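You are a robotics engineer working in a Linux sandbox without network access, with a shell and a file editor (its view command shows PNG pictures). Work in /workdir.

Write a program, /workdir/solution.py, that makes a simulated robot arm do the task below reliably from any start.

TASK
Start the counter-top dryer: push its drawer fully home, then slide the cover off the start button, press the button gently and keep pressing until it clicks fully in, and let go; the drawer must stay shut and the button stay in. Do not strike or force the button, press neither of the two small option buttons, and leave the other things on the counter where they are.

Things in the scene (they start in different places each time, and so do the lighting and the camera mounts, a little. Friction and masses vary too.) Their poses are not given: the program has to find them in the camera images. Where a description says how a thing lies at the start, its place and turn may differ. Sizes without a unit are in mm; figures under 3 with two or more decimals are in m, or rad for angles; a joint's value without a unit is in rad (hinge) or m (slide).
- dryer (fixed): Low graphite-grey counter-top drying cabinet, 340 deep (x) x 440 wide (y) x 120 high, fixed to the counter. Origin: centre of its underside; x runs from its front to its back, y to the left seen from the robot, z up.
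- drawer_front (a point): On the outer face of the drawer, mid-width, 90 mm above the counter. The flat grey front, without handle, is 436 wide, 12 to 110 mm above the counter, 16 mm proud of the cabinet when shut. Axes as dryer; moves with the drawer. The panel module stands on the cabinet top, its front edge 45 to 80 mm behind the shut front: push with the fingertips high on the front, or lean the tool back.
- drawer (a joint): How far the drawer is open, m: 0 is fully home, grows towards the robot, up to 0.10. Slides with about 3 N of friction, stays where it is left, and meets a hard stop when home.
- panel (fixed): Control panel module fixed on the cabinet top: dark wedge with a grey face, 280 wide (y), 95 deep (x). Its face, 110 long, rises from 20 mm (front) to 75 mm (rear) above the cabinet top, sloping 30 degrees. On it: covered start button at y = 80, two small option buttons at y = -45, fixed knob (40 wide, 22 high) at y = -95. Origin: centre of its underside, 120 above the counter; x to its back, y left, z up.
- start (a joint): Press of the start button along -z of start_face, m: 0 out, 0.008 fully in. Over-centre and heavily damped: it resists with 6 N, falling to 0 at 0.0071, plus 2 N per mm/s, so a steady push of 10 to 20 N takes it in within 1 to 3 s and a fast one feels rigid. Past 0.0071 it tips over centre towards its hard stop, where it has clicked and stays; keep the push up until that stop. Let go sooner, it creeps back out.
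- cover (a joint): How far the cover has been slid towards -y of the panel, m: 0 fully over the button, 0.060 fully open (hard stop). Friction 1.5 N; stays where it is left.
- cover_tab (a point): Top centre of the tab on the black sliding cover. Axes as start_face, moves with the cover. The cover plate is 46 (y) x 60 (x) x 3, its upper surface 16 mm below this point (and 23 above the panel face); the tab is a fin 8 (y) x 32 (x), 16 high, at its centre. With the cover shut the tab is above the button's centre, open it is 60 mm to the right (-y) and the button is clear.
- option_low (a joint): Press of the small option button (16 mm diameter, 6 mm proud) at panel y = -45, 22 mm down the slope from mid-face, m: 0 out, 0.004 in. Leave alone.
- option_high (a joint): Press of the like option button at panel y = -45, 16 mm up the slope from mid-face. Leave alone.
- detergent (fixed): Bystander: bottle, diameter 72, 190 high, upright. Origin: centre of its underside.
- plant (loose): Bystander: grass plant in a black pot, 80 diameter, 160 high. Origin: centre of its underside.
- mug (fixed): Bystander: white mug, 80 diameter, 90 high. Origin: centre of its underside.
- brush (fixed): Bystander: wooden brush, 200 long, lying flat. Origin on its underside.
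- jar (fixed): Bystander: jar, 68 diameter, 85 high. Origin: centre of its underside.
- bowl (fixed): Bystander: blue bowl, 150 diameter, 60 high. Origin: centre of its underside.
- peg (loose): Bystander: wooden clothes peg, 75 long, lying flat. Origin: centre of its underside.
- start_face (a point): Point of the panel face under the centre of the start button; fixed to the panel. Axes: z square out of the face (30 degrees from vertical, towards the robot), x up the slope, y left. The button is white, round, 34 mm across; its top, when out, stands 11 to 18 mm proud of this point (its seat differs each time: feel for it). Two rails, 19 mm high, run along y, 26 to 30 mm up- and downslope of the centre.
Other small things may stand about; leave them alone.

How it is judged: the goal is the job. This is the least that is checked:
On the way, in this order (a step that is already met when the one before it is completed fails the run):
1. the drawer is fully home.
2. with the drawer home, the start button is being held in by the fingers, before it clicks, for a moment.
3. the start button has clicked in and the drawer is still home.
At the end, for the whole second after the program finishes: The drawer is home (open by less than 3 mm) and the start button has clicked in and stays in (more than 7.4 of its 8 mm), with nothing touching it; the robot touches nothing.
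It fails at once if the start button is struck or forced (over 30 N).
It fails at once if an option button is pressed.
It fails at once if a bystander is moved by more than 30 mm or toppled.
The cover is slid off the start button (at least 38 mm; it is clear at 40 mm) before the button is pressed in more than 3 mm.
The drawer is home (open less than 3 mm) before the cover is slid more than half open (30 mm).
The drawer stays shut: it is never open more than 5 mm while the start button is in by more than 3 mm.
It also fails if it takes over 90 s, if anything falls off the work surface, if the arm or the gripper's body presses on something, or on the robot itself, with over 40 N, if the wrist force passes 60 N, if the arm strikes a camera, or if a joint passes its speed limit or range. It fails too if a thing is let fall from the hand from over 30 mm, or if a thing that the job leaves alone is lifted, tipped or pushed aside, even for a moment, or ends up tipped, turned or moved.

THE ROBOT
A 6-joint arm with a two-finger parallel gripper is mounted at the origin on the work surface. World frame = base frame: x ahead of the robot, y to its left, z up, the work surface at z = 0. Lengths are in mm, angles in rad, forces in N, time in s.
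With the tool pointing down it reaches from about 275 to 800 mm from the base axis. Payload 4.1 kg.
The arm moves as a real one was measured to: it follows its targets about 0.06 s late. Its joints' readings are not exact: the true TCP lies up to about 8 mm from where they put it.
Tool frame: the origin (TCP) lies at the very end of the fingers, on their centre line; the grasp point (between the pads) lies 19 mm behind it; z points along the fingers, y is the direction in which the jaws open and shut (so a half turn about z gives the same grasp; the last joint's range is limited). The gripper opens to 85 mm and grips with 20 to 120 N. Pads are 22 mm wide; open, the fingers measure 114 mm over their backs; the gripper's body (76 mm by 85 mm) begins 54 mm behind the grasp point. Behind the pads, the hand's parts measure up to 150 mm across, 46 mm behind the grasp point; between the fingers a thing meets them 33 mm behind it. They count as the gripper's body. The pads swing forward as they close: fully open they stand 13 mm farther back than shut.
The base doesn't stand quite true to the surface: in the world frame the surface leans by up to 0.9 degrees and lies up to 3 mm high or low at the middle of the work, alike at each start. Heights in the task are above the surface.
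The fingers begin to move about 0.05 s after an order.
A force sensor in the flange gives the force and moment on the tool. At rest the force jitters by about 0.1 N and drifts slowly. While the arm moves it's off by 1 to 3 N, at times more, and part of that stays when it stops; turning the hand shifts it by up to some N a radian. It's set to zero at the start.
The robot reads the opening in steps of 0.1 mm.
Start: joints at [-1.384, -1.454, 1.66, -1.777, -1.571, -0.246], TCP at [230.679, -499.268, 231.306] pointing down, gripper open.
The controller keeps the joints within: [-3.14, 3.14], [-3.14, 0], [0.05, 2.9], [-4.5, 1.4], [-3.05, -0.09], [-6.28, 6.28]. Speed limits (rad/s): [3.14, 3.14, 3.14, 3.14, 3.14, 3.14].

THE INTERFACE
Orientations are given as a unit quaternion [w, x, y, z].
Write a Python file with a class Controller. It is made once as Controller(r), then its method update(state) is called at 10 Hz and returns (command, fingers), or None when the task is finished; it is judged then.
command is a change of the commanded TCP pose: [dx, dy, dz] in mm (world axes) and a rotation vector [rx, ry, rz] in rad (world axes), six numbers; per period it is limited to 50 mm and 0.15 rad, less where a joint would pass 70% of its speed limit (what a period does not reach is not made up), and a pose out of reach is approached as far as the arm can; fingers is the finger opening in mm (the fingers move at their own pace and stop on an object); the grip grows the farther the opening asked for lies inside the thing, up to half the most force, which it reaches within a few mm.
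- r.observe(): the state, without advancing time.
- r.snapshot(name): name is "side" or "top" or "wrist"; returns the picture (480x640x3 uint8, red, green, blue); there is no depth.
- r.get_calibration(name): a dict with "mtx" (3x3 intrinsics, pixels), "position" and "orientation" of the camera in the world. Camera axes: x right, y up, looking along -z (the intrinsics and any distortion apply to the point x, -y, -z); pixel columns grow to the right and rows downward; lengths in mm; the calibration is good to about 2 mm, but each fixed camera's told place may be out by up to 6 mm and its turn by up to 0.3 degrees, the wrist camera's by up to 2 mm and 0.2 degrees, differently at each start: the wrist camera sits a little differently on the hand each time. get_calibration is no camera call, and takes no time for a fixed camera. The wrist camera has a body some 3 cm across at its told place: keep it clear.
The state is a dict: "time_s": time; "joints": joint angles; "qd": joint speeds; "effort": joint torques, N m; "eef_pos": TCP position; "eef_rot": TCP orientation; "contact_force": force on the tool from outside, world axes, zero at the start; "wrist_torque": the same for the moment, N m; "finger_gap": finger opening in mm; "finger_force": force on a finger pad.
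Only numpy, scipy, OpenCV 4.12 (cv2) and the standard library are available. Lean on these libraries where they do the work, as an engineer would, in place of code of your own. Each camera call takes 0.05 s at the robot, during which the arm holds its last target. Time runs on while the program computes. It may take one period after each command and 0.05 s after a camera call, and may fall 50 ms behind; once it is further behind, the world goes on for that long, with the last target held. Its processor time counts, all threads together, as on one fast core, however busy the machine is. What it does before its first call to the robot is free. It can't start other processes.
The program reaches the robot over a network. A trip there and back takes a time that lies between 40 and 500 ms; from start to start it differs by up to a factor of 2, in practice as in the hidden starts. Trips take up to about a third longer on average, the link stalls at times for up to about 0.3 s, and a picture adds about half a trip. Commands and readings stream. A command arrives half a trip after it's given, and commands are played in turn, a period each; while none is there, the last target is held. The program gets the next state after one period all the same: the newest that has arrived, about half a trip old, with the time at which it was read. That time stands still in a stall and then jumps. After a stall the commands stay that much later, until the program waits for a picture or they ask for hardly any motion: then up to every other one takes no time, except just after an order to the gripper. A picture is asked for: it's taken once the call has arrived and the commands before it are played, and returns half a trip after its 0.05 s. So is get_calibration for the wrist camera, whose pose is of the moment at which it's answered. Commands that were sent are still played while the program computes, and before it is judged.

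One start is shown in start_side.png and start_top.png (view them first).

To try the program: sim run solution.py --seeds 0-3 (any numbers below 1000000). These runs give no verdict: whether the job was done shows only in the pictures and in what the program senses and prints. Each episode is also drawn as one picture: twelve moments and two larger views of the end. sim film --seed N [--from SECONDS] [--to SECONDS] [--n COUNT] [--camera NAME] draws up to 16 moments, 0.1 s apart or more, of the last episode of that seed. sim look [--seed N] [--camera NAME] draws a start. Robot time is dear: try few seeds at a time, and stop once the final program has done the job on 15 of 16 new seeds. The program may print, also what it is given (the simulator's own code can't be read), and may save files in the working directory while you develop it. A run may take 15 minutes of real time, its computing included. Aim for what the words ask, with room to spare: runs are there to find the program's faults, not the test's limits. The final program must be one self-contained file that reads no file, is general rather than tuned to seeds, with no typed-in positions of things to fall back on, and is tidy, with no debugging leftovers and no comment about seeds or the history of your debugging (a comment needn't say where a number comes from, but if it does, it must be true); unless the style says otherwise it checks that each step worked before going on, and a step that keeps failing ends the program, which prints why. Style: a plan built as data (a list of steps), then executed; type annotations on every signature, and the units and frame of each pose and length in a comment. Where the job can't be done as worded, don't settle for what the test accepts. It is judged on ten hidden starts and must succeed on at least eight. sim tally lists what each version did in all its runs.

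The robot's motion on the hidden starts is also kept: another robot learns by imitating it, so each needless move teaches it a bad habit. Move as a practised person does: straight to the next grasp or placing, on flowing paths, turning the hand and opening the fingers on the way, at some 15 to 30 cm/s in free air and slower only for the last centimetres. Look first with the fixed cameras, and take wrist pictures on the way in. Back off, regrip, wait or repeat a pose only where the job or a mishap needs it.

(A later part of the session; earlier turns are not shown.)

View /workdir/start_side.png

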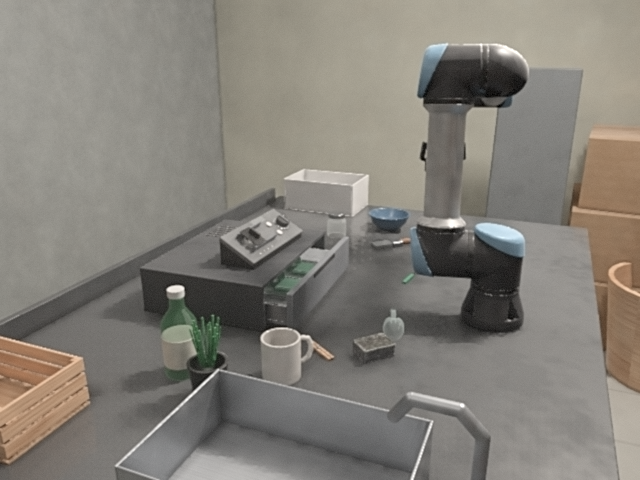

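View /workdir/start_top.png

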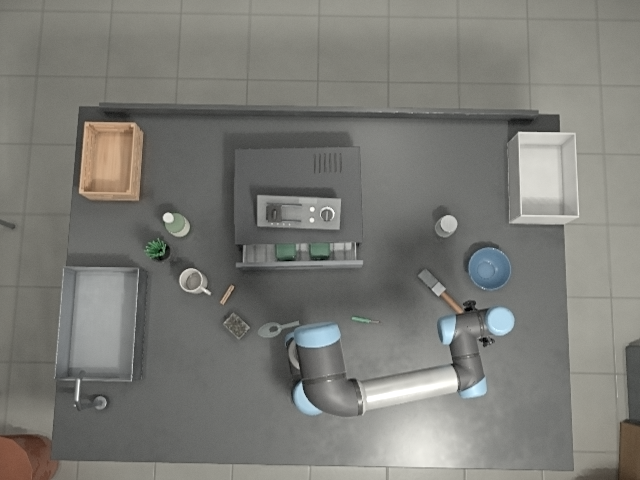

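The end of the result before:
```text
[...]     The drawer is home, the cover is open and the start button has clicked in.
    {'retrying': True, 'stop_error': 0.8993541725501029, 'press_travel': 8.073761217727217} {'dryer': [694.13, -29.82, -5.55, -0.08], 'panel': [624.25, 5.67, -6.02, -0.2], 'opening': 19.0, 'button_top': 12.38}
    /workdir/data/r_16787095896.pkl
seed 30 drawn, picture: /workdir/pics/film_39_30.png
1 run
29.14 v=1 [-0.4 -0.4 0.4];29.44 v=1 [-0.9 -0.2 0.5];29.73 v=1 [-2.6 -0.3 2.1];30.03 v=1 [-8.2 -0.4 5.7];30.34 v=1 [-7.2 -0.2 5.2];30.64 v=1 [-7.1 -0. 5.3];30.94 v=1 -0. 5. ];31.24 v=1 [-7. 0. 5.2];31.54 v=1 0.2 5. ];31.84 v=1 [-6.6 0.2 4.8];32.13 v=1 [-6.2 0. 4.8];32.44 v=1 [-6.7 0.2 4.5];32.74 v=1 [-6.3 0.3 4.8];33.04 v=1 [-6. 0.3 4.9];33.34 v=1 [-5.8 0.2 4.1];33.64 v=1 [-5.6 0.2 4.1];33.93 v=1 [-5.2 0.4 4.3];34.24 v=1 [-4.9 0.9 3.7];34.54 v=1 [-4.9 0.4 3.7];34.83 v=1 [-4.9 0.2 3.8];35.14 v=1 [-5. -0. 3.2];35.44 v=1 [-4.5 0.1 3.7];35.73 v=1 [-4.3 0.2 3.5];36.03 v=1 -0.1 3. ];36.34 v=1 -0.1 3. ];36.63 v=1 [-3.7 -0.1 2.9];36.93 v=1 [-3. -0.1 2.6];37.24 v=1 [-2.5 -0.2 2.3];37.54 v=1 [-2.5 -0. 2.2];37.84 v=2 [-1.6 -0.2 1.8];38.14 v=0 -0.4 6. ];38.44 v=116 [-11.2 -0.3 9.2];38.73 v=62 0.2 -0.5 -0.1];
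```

```bash
cd /workdir; sed -n '346,$p' solution.py; python3 -m pyflakes solution.py 2>&1 | head -3
```

```bash
cd /workdir; sim run solution.py --seeds 1000-1007 | grep -v printed:
```

```text
    return slid


def measure_button(wrist: Picture, face: Pose) -> float | None:
    """Height of the start button's top (mm along face z), or None if its dot is not seen."""

    def model(params: Array) -> Array:
        """params: y and z of the dot (mm, face frame)."""
        return (face @ Pose(np.array([0, *params]), Rotation.identity())).carry(DOT_EDGES)

    height, _ = wrist.slide(face.carry(DOT_EDGES), face.rot.apply([0, 0, 1]), span(0, 23, 0.5))
    params = wrist.fit(model, np.array([0, height]), np.array([1.0, 3.0]))
    return float(params[1]) if wrist.support(model(params)) > 0.7 else None


# ---------------------------------------------------------------------------------- motion

@dataclass(frozen=True)
class Waypoint:
    pos: Array  # TCP, mm, world
    rot: Rotation  # tool, world
    speed: float  # on the way to it, mm/s
    blend: float = 0.0  # its corner is rounded from this far away, mm


def trajectory(start: Pose, waypoints: list[Waypoint]) -> list[Pose]:
    """World TCP targets, one per period, along a path with rounded corners, from rest to rest."""
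    corners = np.array([start.pos] + [w.pos for w in waypoints])
    lengths = np.maximum(np.linalg.norm(np.diff(corners, axis=0), axis=1), 1e-3)
    marks = np.concatenate([[0.0], np.cumsum(lengths)])
    headings = np.diff(corners, axis=0) / lengths[:, None]
    along = np.linspace(0, marks[-1], int(marks[-1]) + 10)
    points = np.column_stack([np.interp(along, marks, c) for c in corners.T])
    for i, waypoint in enumerate(waypoints[:-1]):
        blend = min(max(waypoint.blend, 1e-3), lengths[i], lengths[i + 1])
        inside = np.maximum(blend - np.abs(along - marks[i + 1]), 0)
        points += np.outer(inside ** 2 / (4 * blend), headings[i + 1] - headings[i])

    chords = np.diff(points, axis=0)
    steps = np.maximum(np.linalg.norm(chords, axis=1), 1e-6)
    bend = np.linalg.norm(np.diff(chords / steps[:, None], axis=0), axis=1) / steps[1:]
    allowed = np.array([w.speed for w in waypoints])[np.searchsorted(marks, along[1:-1]) - 1]
    speed = np.pad(np.minimum(allowed, np.sqrt(ACCELERATION / (bend + 1e-9))), 1)
    for i in range(len(steps)):
        speed[i + 1] = min(speed[i + 1], np.sqrt(speed[i] ** 2 + 2 * ACCELERATION * steps[i]))
    for i in reversed(range(len(steps))):
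        speed[i] = min(speed[i], np.sqrt(speed[i + 1] ** 2 + 2 * ACCELERATION * steps[i]))
    times = np.concatenate([[0.0], np.cumsum(2 * steps / (speed[1:] + speed[:-1]))])

    progress = np.interp(np.linspace(0, times[-1], int(times[-1] / PERIOD) + 2), times, along)
    progress = np.append((progress[1:] + progress[:-1]) / 2, marks[-1])  # softens start and stop
    turn = Slerp(marks, Rotation.concatenate([start.rot] + [w.rot for w in waypoints]))
    return [Pose(np.array([np.interp(s, along, c) for c in points.T]), turn(s)) for s in progress]


@dataclass(frozen=True)
class Spring:
    """Stiffness (N/mm) in one direction when the fingertips meet something rigid."""

    whole: float  # from the commanded position to the fingertips
    hand: float  # the part that the joint readings do not show


SIDEWAYS = Spring(whole=21.0, hand=45.0)  # pushing the drawer
ENDWAYS = Spring(whole=34.0, hand=100.0)  # pressing the button


class Arm:
    """The robot as the steps use it: latest state, commanded pose, pictures and moves."""

    def __init__(self, robot: Any) -> None:
        self.robot = robot
        self.state: State = robot.observe()
        self.target = self.pose  # commanded TCP pose, world
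        calibration = robot.get_calibration("wrist")
        self.intrinsics = calibration["mtx"]
        # The wrist camera in the tool frame.
        self.mount = self.pose.inverse() @ read_pose(calibration["position"], calibration["orientation"])
        self.rest_force = np.array(self.state["contact_force"])  # N, world, touching nothing

    @property
    def pose(self) -> Pose:
        """Measured TCP pose, world."""
        return read_pose(self.state["eef_pos"], self.state["eef_rot"])

    @property
    def force(self) -> Array:
        """Force on the tool (N, world), counted from the last wrist picture."""
        return self.state["contact_force"] - self.rest_force

    def top_picture(self) -> Picture:
        calibration = self.robot.get_calibration("top")
        camera = read_pose(calibration["position"], calibration["orientation"])
        return Picture(self.robot.snapshot("top"), calibration["mtx"], camera)

    def wrist_picture(self) -> Picture:
        """Take a picture; the hand is then at rest in free air, so the force is zeroed too."""
        image = self.robot.snapshot("wrist")
        self.state = self.robot.observe()
        self.rest_force = np.array(self.state["contact_force"])
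        # The picture is taken once the commands are played, whereas the state may be older.
        return Picture(image, self.intrinsics, self.target @ self.mount, HAND_OUTLINE)

    def move(self, *waypoints: Waypoint) -> Motion:
        """Follow a path; if the force grows as in a collision, retrace the last of it and fail."""
        limit = COLLISION_FORCE + np.linalg.norm(self.force)
        path = trajectory(self.target, list(waypoints))
        for i, pose in enumerate(path):
            if np.linalg.norm(self.force) > limit:
                yield from reversed(path[max(i - 8, 0):i])
                raise StepFailed("the hand ran into something")
            yield pose


class Probe:
    """A slow, straight push towards a hard stop. Depths are in mm from where it starts.

    The arm is stiff and its readings come late, so the target never leads the depth known to
    be free by more than the arm can give at `most_force`, however long the delay is.
    """

    def __init__(self, arm: Arm, direction: Array, spring: Spring, speed: float, most_force: float) -> None:
        """`direction`: unit vector, world; `speed`: mm/s; `most_force`: N."""
        self.arm, self.direction, self.spring = arm, direction, spring
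        self.step, self.lead = speed * PERIOD, most_force / spring.whole
        self.start = arm.target
        self.commanded = 0.0

    @property
    def force(self) -> float:
        """Force against the push (N)."""
        return float(-self.arm.force @ self.direction)

    @property
    def depth(self) -> float:
        """Depth the fingertips have reached."""
        return float((self.arm.pose.pos - self.start.pos) @ self.direction - self.force / self.spring.hand)

    def advance(self, free: float) -> Pose:
        """Next target, given that no hard stop comes before the depth `free`."""
        room = max(free, self.depth) + self.lead - self.commanded
        self.commanded += float(np.clip(room, 0.0, self.step))
        return Pose(self.start.pos + self.commanded * self.direction, self.start.rot)


# ---------------------------------------------------------------------------------- the job

class Job:
    """The moves and checks from which the plan is made."""

    def __init__(self, arm: Arm) -> None:
        self.arm = arm
        self.scene: Scene
        self.retrying = False  # whether the current step has failed before
        self.stop_error: float | None = None  # drawer's stop as felt, beyond where it was seen, mm
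        self.press_travel: float | None = None  # from touching the button to its stop, mm

    def _at_drawer(self, gap: float, height: float, speed: float, blend: float = 0.0) -> Waypoint:
        """Fingertips `gap` before the shut front, `height` above the counter (mm, dryer frame)."""
        return Waypoint(frame(self.scene.dryer).point(SHUT_FRONT_X - gap - TIP_AHEAD, 0, height),
                        hand_turn(self.scene.dryer[3], DRAWER_LEAN), speed, blend)

    def _at_panel(self, y: float, z: float, speed: float, blend: float = 0.0) -> Waypoint:
        """Tool square to the face, TCP at (0, y, z) (mm, face frame)."""
        return Waypoint(self.scene.face.point(0, y, z), hand_turn(self.scene.panel[3], SLOPE), speed, blend)

    def find_dryer(self) -> None:
        self.scene = find_scene(self.arm.top_picture())

    def reach_drawer(self) -> Motion:
        """Go to where the wrist camera sees drawer, cabinet and panel; a retry looks from higher."""
        height = 320 if self.retrying else 270
        yield from self.arm.move(self._at_drawer(self.scene.opening + 20, height, FREE_SPEED))

    def see_drawer(self) -> None:
        self.scene = refine_scene(self.arm.wrist_picture(), self.scene)

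    def push_drawer(self) -> Motion:
        """Come down in front of the drawer, push it nearly shut, then feel for its stop."""
        opening = max(self.scene.opening, 2 * STOP_MARGIN)
        yield from self.arm.move(self._at_drawer(opening + 26, PUSH_HEIGHT, FREE_SPEED, blend=26),
                                 self._at_drawer(opening, PUSH_HEIGHT, 120.0),
                                 self._at_drawer(STOP_MARGIN, PUSH_HEIGHT, 70.0))
        inward = frame(self.scene.dryer).rot.apply([1, 0, 0])
        probe = Probe(self.arm, inward, SIDEWAYS, speed=4.0, most_force=26.0)
        self.stop_error = None
        for _ in range(PROBE_PERIODS):
            if probe.force > 14.0 and probe.depth > -2.0:
                self.stop_error = probe.depth - STOP_MARGIN
                return
            if probe.depth > 3 * STOP_MARGIN:
                return
            yield probe.advance(free=0.0)

    def check_drawer(self) -> None:
        if self.stop_error is None:
            raise StepFailed("the drawer's stop was not felt where the cabinet was seen")

    def reach_panel(self) -> Motion:
        """Back off the drawer and swing up over the cover; a retry looks from higher."""
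        if self.retrying:
            yield from self.arm.move(self._at_panel(-50, 140, FREE_SPEED))
        else:
            yield from self.arm.move(self._at_drawer(24, PUSH_HEIGHT + 15, FREE_SPEED, blend=20),
                                     self._at_drawer(24, 210, FREE_SPEED, blend=70),
                                     self._at_panel(-15, 100, FREE_SPEED))

    def see_panel(self) -> None:
        self.scene.panel = refine_panel(self.arm.wrist_picture(), self.scene.panel, doubt=6.0)

    def slide_cover(self) -> Motion:
        """Come down left of the tab, sweep it to the right, and rise over the button."""
        touch = TAB_HALF_WIDTH + TIP_ASIDE  # TCP y at which the fingers meet the shut cover's tab
        yield from self.arm.move(self._at_panel(touch + 9, 58, 200.0, blend=18),
                                 self._at_panel(touch + 9, SLIDE_HEIGHT, 150.0, blend=8),
                                 self._at_panel(touch - COVER_GOAL, SLIDE_HEIGHT, 80.0))
        yield from self.arm.move(self._at_panel(0, BUTTON_VIEW, 200.0))

    def check_cover(self) -> None:
        picture = self.arm.wrist_picture()
        self.scene.panel = refine_panel(picture, self.scene.panel, doubt=1.0)
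        self.scene.button_top = measure_button(picture, self.scene.face)
        # The button's dot only shows once the cover is at least half open.
        slid = measure_cover(picture, self.scene.face, least=0.0 if self.scene.button_top is None else 30.0)
        if slid < COVER_CLEAR:
            raise StepFailed(f"the cover is only {slid:.0f} mm open")

    def press_button(self) -> Motion:
        """Feel for the button, press it steadily until it rests on its stop, and let go."""
        top = BUTTON_TOP[1] if self.scene.button_top is None else max(self.scene.button_top, BUTTON_TOP[0])
        yield from self.arm.move(self._at_panel(0, top + BUTTON_MARGIN, 100.0))
        probe = Probe(self.arm, self.scene.face.rot.apply([0, 0, -1]), ENDWAYS, speed=4.0, most_force=21.0)
        # A button that has been pressed before may be anywhere along its travel.
        sure_travel = 0.0 if self.retrying else BUTTON_TRAVEL - 0.3
        untouched, touching = 0.0, False  # the last depth at which the button was not yet felt
        trail: list[tuple[float, float]] = []  # time (s), depth (mm)
        self.press_travel = None
        for _ in range(PROBE_PERIODS):
            now, depth = self.arm.state["time_s"], probe.depth
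            touching = touching or probe.force > 4.0
            if not touching:
                untouched = depth
            earlier = [d for t, d in trail if t < now - 0.15]
            trail.append((now, depth))
            if probe.force > 9.0 and earlier and depth - earlier[-1] < 0.1:
                self.press_travel = depth - untouched
                break
            if depth > top + BUTTON_MARGIN + 2.0:  # below the face: there is no button here
                break
            yield probe.advance(free=untouched + sure_travel)
        yield from self.arm.move(self._at_panel(0, BUTTON_VIEW, 150.0))

    def check_button(self) -> None:
        """The stop must have been felt at the end of the travel, and the button must stay down."""
        if self.press_travel is None:
            raise StepFailed("the button's stop was not felt")
        if not self.retrying and self.press_travel < BUTTON_TRAVEL - 0.5:
            raise StepFailed(f"the button stopped after {self.press_travel:.1f} mm")
        before, after = self.scene.button_top, measure_button(self.arm.wrist_picture(), self.scene.face)
        if before is not None and after is not None and before - after < BUTTON_TRAVEL - 3.0:
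            raise StepFailed(f"the button is only {before - after:.1f} mm in")


@dataclass(frozen=True)
class Step:
    """A move (if any), then a look or check that raises StepFailed when the step did not work."""

    name: str
    move: Callable[[Job], Motion] | None
    check: Callable[[Job], None]
    tries: int = 2
    back: int = 0  # how many steps before this one a retry starts


PLAN = [
    Step("find the dryer", None, Job.find_dryer, tries=3),
    Step("reach over the drawer", Job.reach_drawer, Job.see_drawer),
    Step("push the drawer home", Job.push_drawer, Job.check_drawer, back=1),
    Step("reach over the cover", Job.reach_panel, Job.see_panel),
    Step("slide the cover open", Job.slide_cover, Job.check_cover),
    Step("press the start button", Job.press_button, Job.check_button),
]


def execute(plan: list[Step], job: Job) -> Motion:
    """Run the steps in turn; one that fails on all its tries ends the run."""
    failures: Counter[str] = Counter()
    index = 0
    while index < len(plan):
        step = plan[index]
        job.retrying = failures[step.name] > 0
        try:
            if step.move is not None:
                yield from step.move(job)
            step.check(job)
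            index += 1
        except StepFailed as failure:
            failures[step.name] += 1
            print(f"Could not {step.name} (try {failures[step.name]} of {step.tries}): {failure}.")
            if failures[step.name] == step.tries:
                print("Giving up.")
                return
            index -= step.back
    print("The drawer is home, the cover is open and the start button has clicked in.")


class Controller:
    def __init__(self, r: Any) -> None:
        self.arm = Arm(r)
        self.motion = execute(PLAN, Job(self.arm))

    def update(self, state: State) -> tuple[Array, float] | None:
        """Change of the TCP target (mm and rotation vector, world) and the finger opening (mm)."""
        self.arm.state = state
        target = next(self.motion, None)
        if target is None:
            return None
        last, self.arm.target = self.arm.target, target
        return np.concatenate([target.pos - last.pos, (target.rot * last.rot.inv()).as_rotvec()]), 0.0
```

```text
seed 1000: ran (20.87 s, 0.33 s of it while the program computed)
  peaks (forces smoothed over 0.04 s; joint_speed as a share of its limit): {'wrist_N': 30.7, 'joint_speed': 0.28}
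    The drawer is home, the cover is open and the start button has clicked in.
seed 1001: ran (22.01 s, 0.49 s of it while the program computed)
  peaks (forces smoothed over 0.04 s; joint_speed as a share of its limit): {'wrist_N': 24.76, 'joint_speed': 0.26}
    The drawer is home, the cover is open and the start button has clicked in.
seed 1002: ran (21.67 s, 0.33 s of it while the program computed)
  peaks (forces smoothed over 0.04 s; joint_speed as a share of its limit): {'wrist_N': 31.11, 'joint_speed': 0.28}
    The drawer is home, the cover is open and the start button has clicked in.
seed 1003: ran (18.38 s, 0.34 s of it while the program computed)
  peaks (forces smoothed over 0.04 s; joint_speed as a share of its limit): {'wrist_N': 30.51, 'joint_speed': 0.25}
    The drawer is home, the cover is open and the start button has clicked in.
seed 1004: ran (21.82 s, 0.31 s of it while the program computed)
  peaks (forces smoothed over 0.04 s; joint_speed as a share of its limit): {'wrist_N': 32.03, 'joint_speed': 0.28}
    The drawer is home, the cover is open and the start button has clicked in.
seed 1005: ran (18.98 s, 0.26 s of it while the program computed)
  peaks (forces smoothed over 0.04 s; joint_speed as a share of its limit): {'wrist_N': 28.09, 'joint_speed': 0.29}
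    The drawer is home, the cover is open and the start button has clicked in.
seed 1006: ran (18.32 s, 0.33 s of it while the program computed)
  peaks (forces smoothed over 0.04 s; joint_speed as a share of its limit): {'wrist_N': 28.23, 'joint_speed': 0.29}
    The drawer is home, the cover is open and the start button has clicked in.
seed 1007: ran (20.84 s, 0.28 s of it while the program computed)
  peaks (forces smoothed over 0.04 s; joint_speed as a share of its limit): {'wrist_N': 30.71, 'joint_speed': 0.29}
    The drawer is home, the cover is open and the start button has clicked in.
seed 1000 drawn, picture: /workdir/pics/film_47_1000.png
seed 1001 drawn, picture: /workdir/pics/film_47_1001.png
seed 1002 drawn, picture: /workdir/pics/film_47_1002.png
seed 1003 drawn, picture: /workdir/pics/film_47_1003.png
seed 1004 drawn, picture: /workdir/pics/film_47_1004.png
seed 1005 drawn, picture: /workdir/pics/film_47_1005.png
seed 1006 drawn, picture: /workdir/pics/film_47_1006.png
seed 1007 drawn, picture: /workdir/pics/film_47_1007.png
8 run
```

```bash
cd /workdir; sim run solution.py --seeds 1008-1015 | grep -v -e printed: -e drawn; python3 - <<'E'
import cv2,glob,numpy as np
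T=[]
for s in range(1000,1016):
    im=cv2.imread(sorted(glob.glob(f'pics/film_*_{s}.png'))[-1])
    T.append(np.hstack([im[790:1050,170:600][:260,:340],cv2.resize(im[770:965,770:1040],(360,260),interpolation=cv2.INTER_CUBIC)]))
cv2.imwrite('pics/end.png',np.vstack([np.hstack(T[i:i+3]+[T[0]*0]*(3-len(T[i:i+3]))) for i in range(0,16,3)]))
E
sim film --seed 1004 --from 3.5 --to 15 --n 16 --camera side; sim tally | tail -8
```

View /workdir/pics/end.png

```text
seed 1008: ran (20.93 s, 0.4 s of it while the program computed)
  peaks (forces smoothed over 0.04 s; joint_speed as a share of its limit): {'wrist_N': 27.21, 'joint_speed': 0.28}
    The drawer is home, the cover is open and the start button has clicked in.
seed 1009: ran (20.12 s, 0.43 s of it while the program computed)
  peaks (forces smoothed over 0.04 s; joint_speed as a share of its limit): {'wrist_N': 28.52, 'joint_speed': 0.28}
    The drawer is home, the cover is open and the start button has clicked in.
seed 1010: ran (19.92 s, 0.21 s of it while the program computed)
  peaks (forces smoothed over 0.04 s; joint_speed as a share of its limit): {'wrist_N': 28.97, 'joint_speed': 0.28}
    The drawer is home, the cover is open and the start button has clicked in.
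seed 1011: ran (20.9 s, 0.27 s of it while the program computed)
  peaks (forces smoothed over 0.04 s; joint_speed as a share of its limit): {'wrist_N': 31.3, 'joint_speed': 0.28}
    The drawer is home, the cover is open and the start button has clicked in.
seed 1012: ran (21.79 s, 0.23 s of it while the program computed)
  peaks (forces smoothed over 0.04 s; joint_speed as a share of its limit): {'wrist_N': 27.14, 'joint_speed': 0.27}
    The drawer is home, the cover is open and the start button has clicked in.
seed 1013: ran (19.12 s, 0.23 s of it while the program computed)
  peaks (forces smoothed over 0.04 s; joint_speed as a share of its limit): {'wrist_N': 30.54, 'joint_speed': 0.27}
    The drawer is home, the cover is open and the start button has clicked in.
seed 1014: ran (19.82 s, 0.33 s of it while the program computed)
  peaks (forces smoothed over 0.04 s; joint_speed as a share of its limit): {'wrist_N': 27.08, 'joint_speed': 0.27}
    The drawer is home, the cover is open and the start button has clicked in.
seed 1015: ran (20.57 s, 0.48 s of it while the program computed)
  peaks (forces smoothed over 0.04 s; joint_speed as a share of its limit): {'wrist_N': 29.37, 'joint_speed': 0.28}
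    The drawer is home, the cover is open and the start button has clicked in.
8 run
picture: /workdir/pics/part_1_1004.png
version 3, dev/e1.py: 1 runs, on seeds 6; peak wrist force 56 N, highest fall 0 mm, largest shift of a thing to be left alone 0 mm
version 4, dev/logged.py: 2 runs, on seeds 2-3; peak wrist force 32 N, highest fall 0 mm, largest shift of a thing to be left alone 0 mm
version 5, dev/logged.py: 4 runs, on seeds 6-7,18-19; peak wrist force 32 N, highest fall 0 mm, largest shift of a thing to be left alone 0 mm
version 6, dev/logged.py: 4 runs, on seeds 19-22; peak wrist force 31 N, highest fall 0 mm, largest shift of a thing to be left alone 0 mm
version 7, dev/logged.py: 1 runs, on seeds 20; peak wrist force 30 N, highest fall 0 mm, largest shift of a thing to be left alone 0 mm
version 8, dev/logged.py: 6 runs, on seeds 206,211,230-231,242,277; peak wrist force 31 N, highest fall 0 mm, largest shift of a thing to be left alone 0 mm
version 9, dev/faults.py: 1 runs, on seeds 30; peak wrist force 32 N, highest fall 0 mm, largest shift of a thing to be left alone 0 mm
version 10, solution.py as it stands: 16 runs, on seeds 1000-1015; peak wrist force 32 N, highest fall 0 mm, largest shift of a thing to be left alone 0 mm
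```

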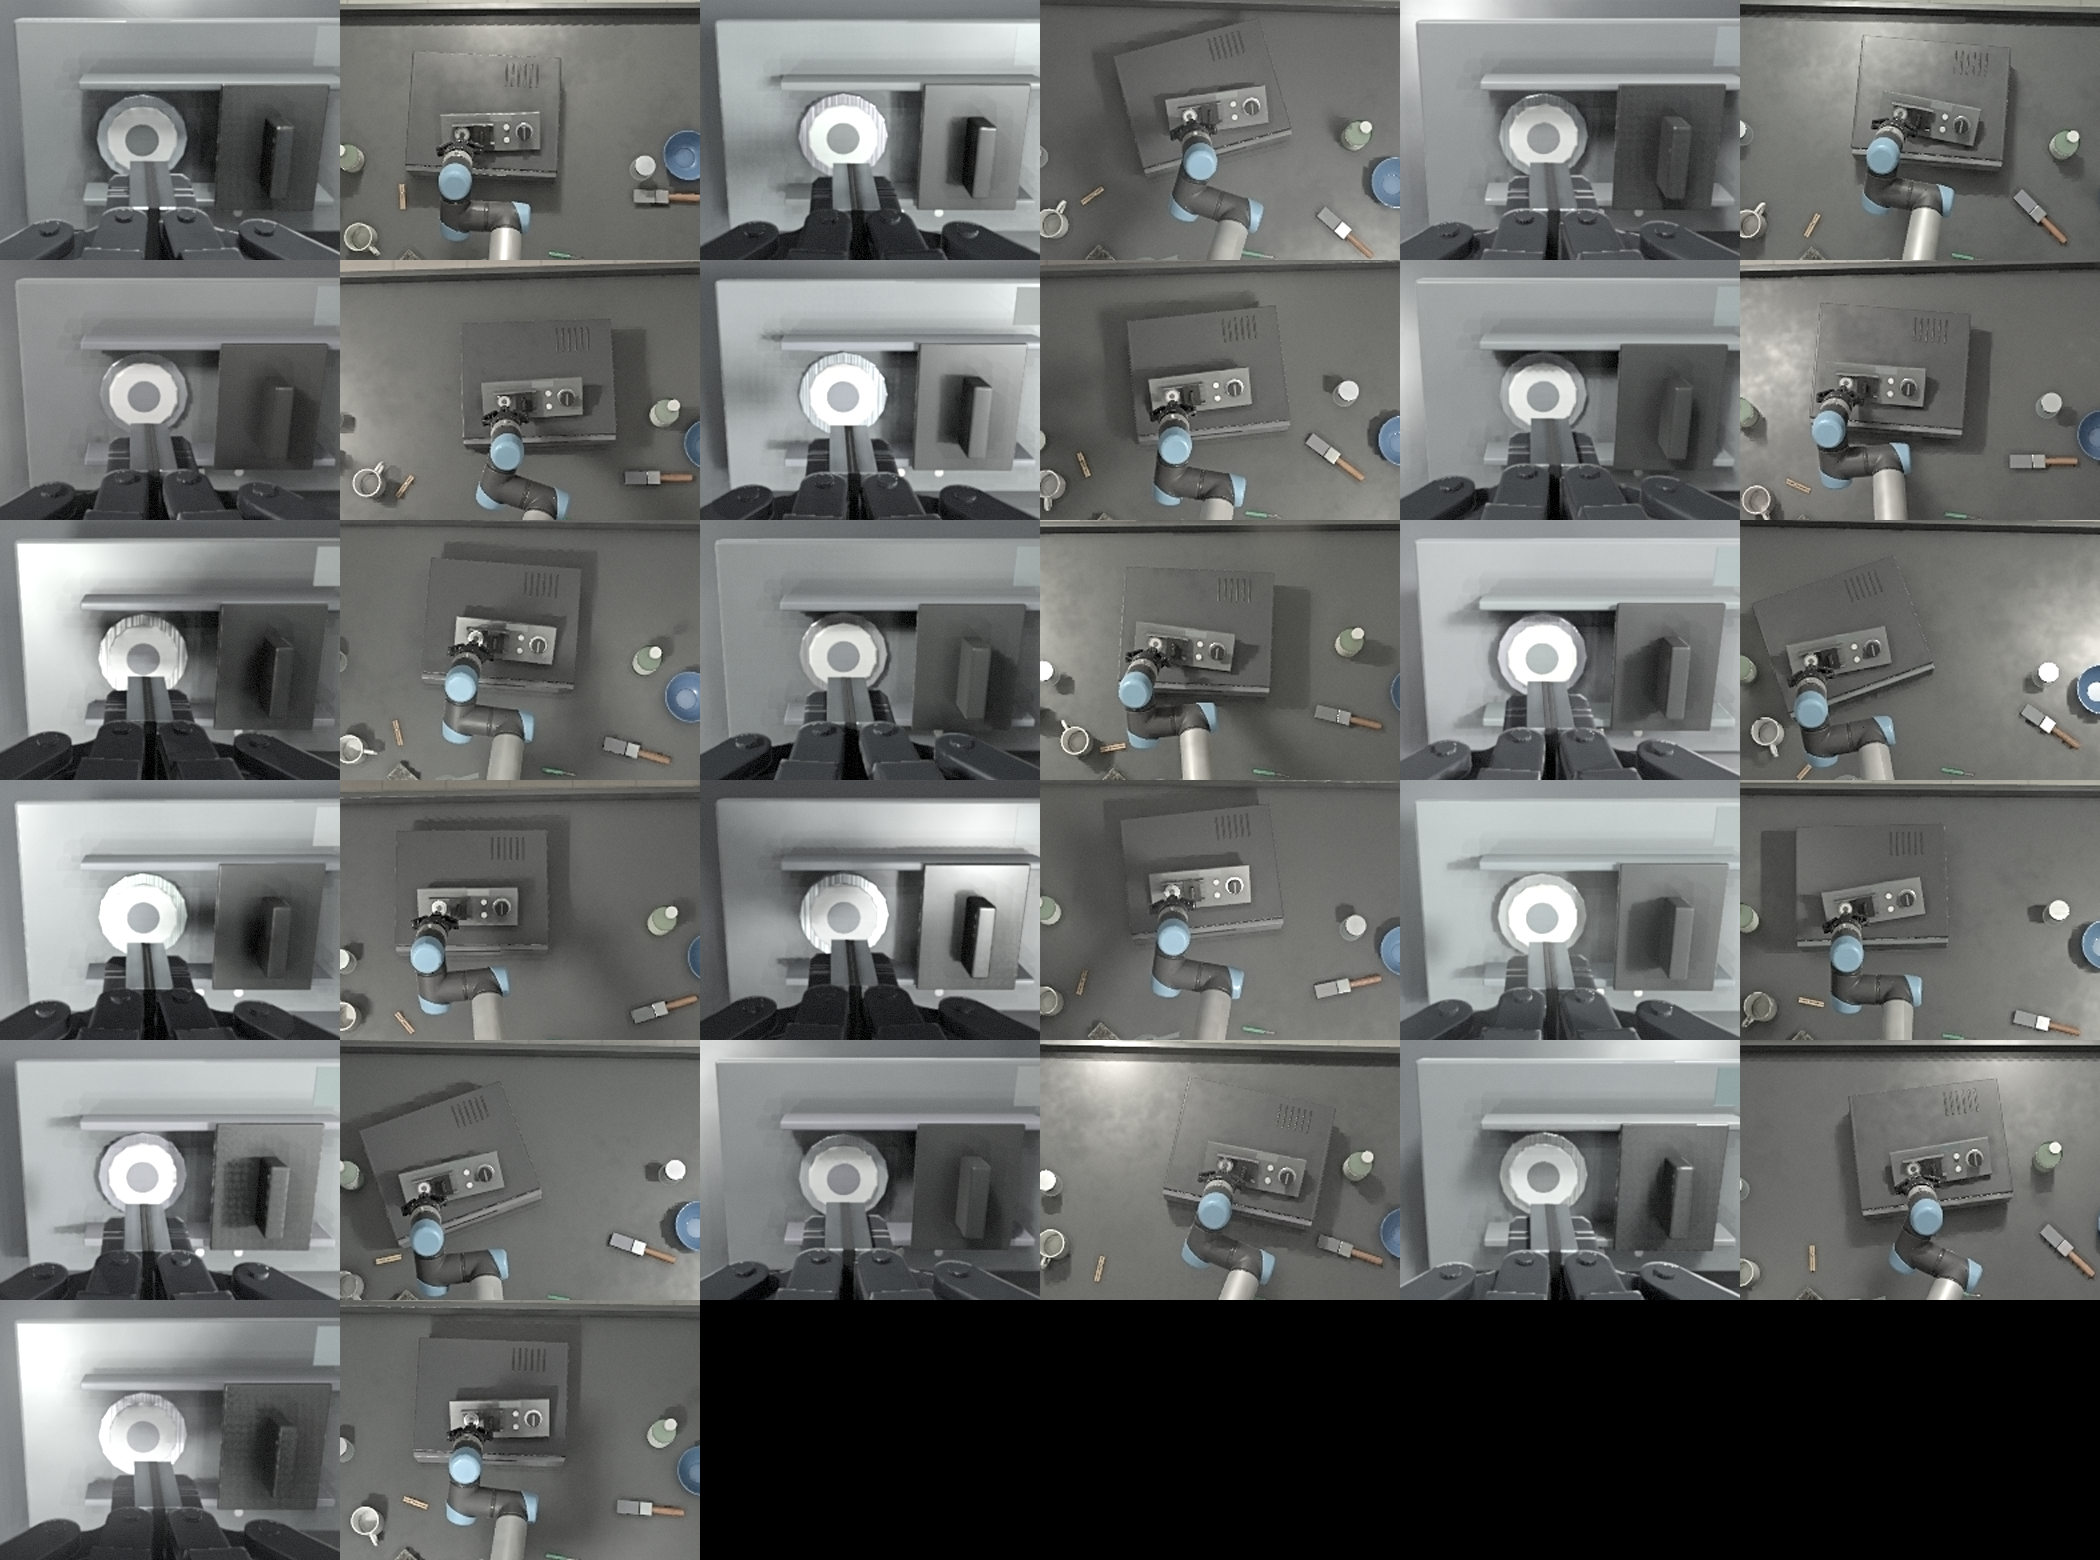

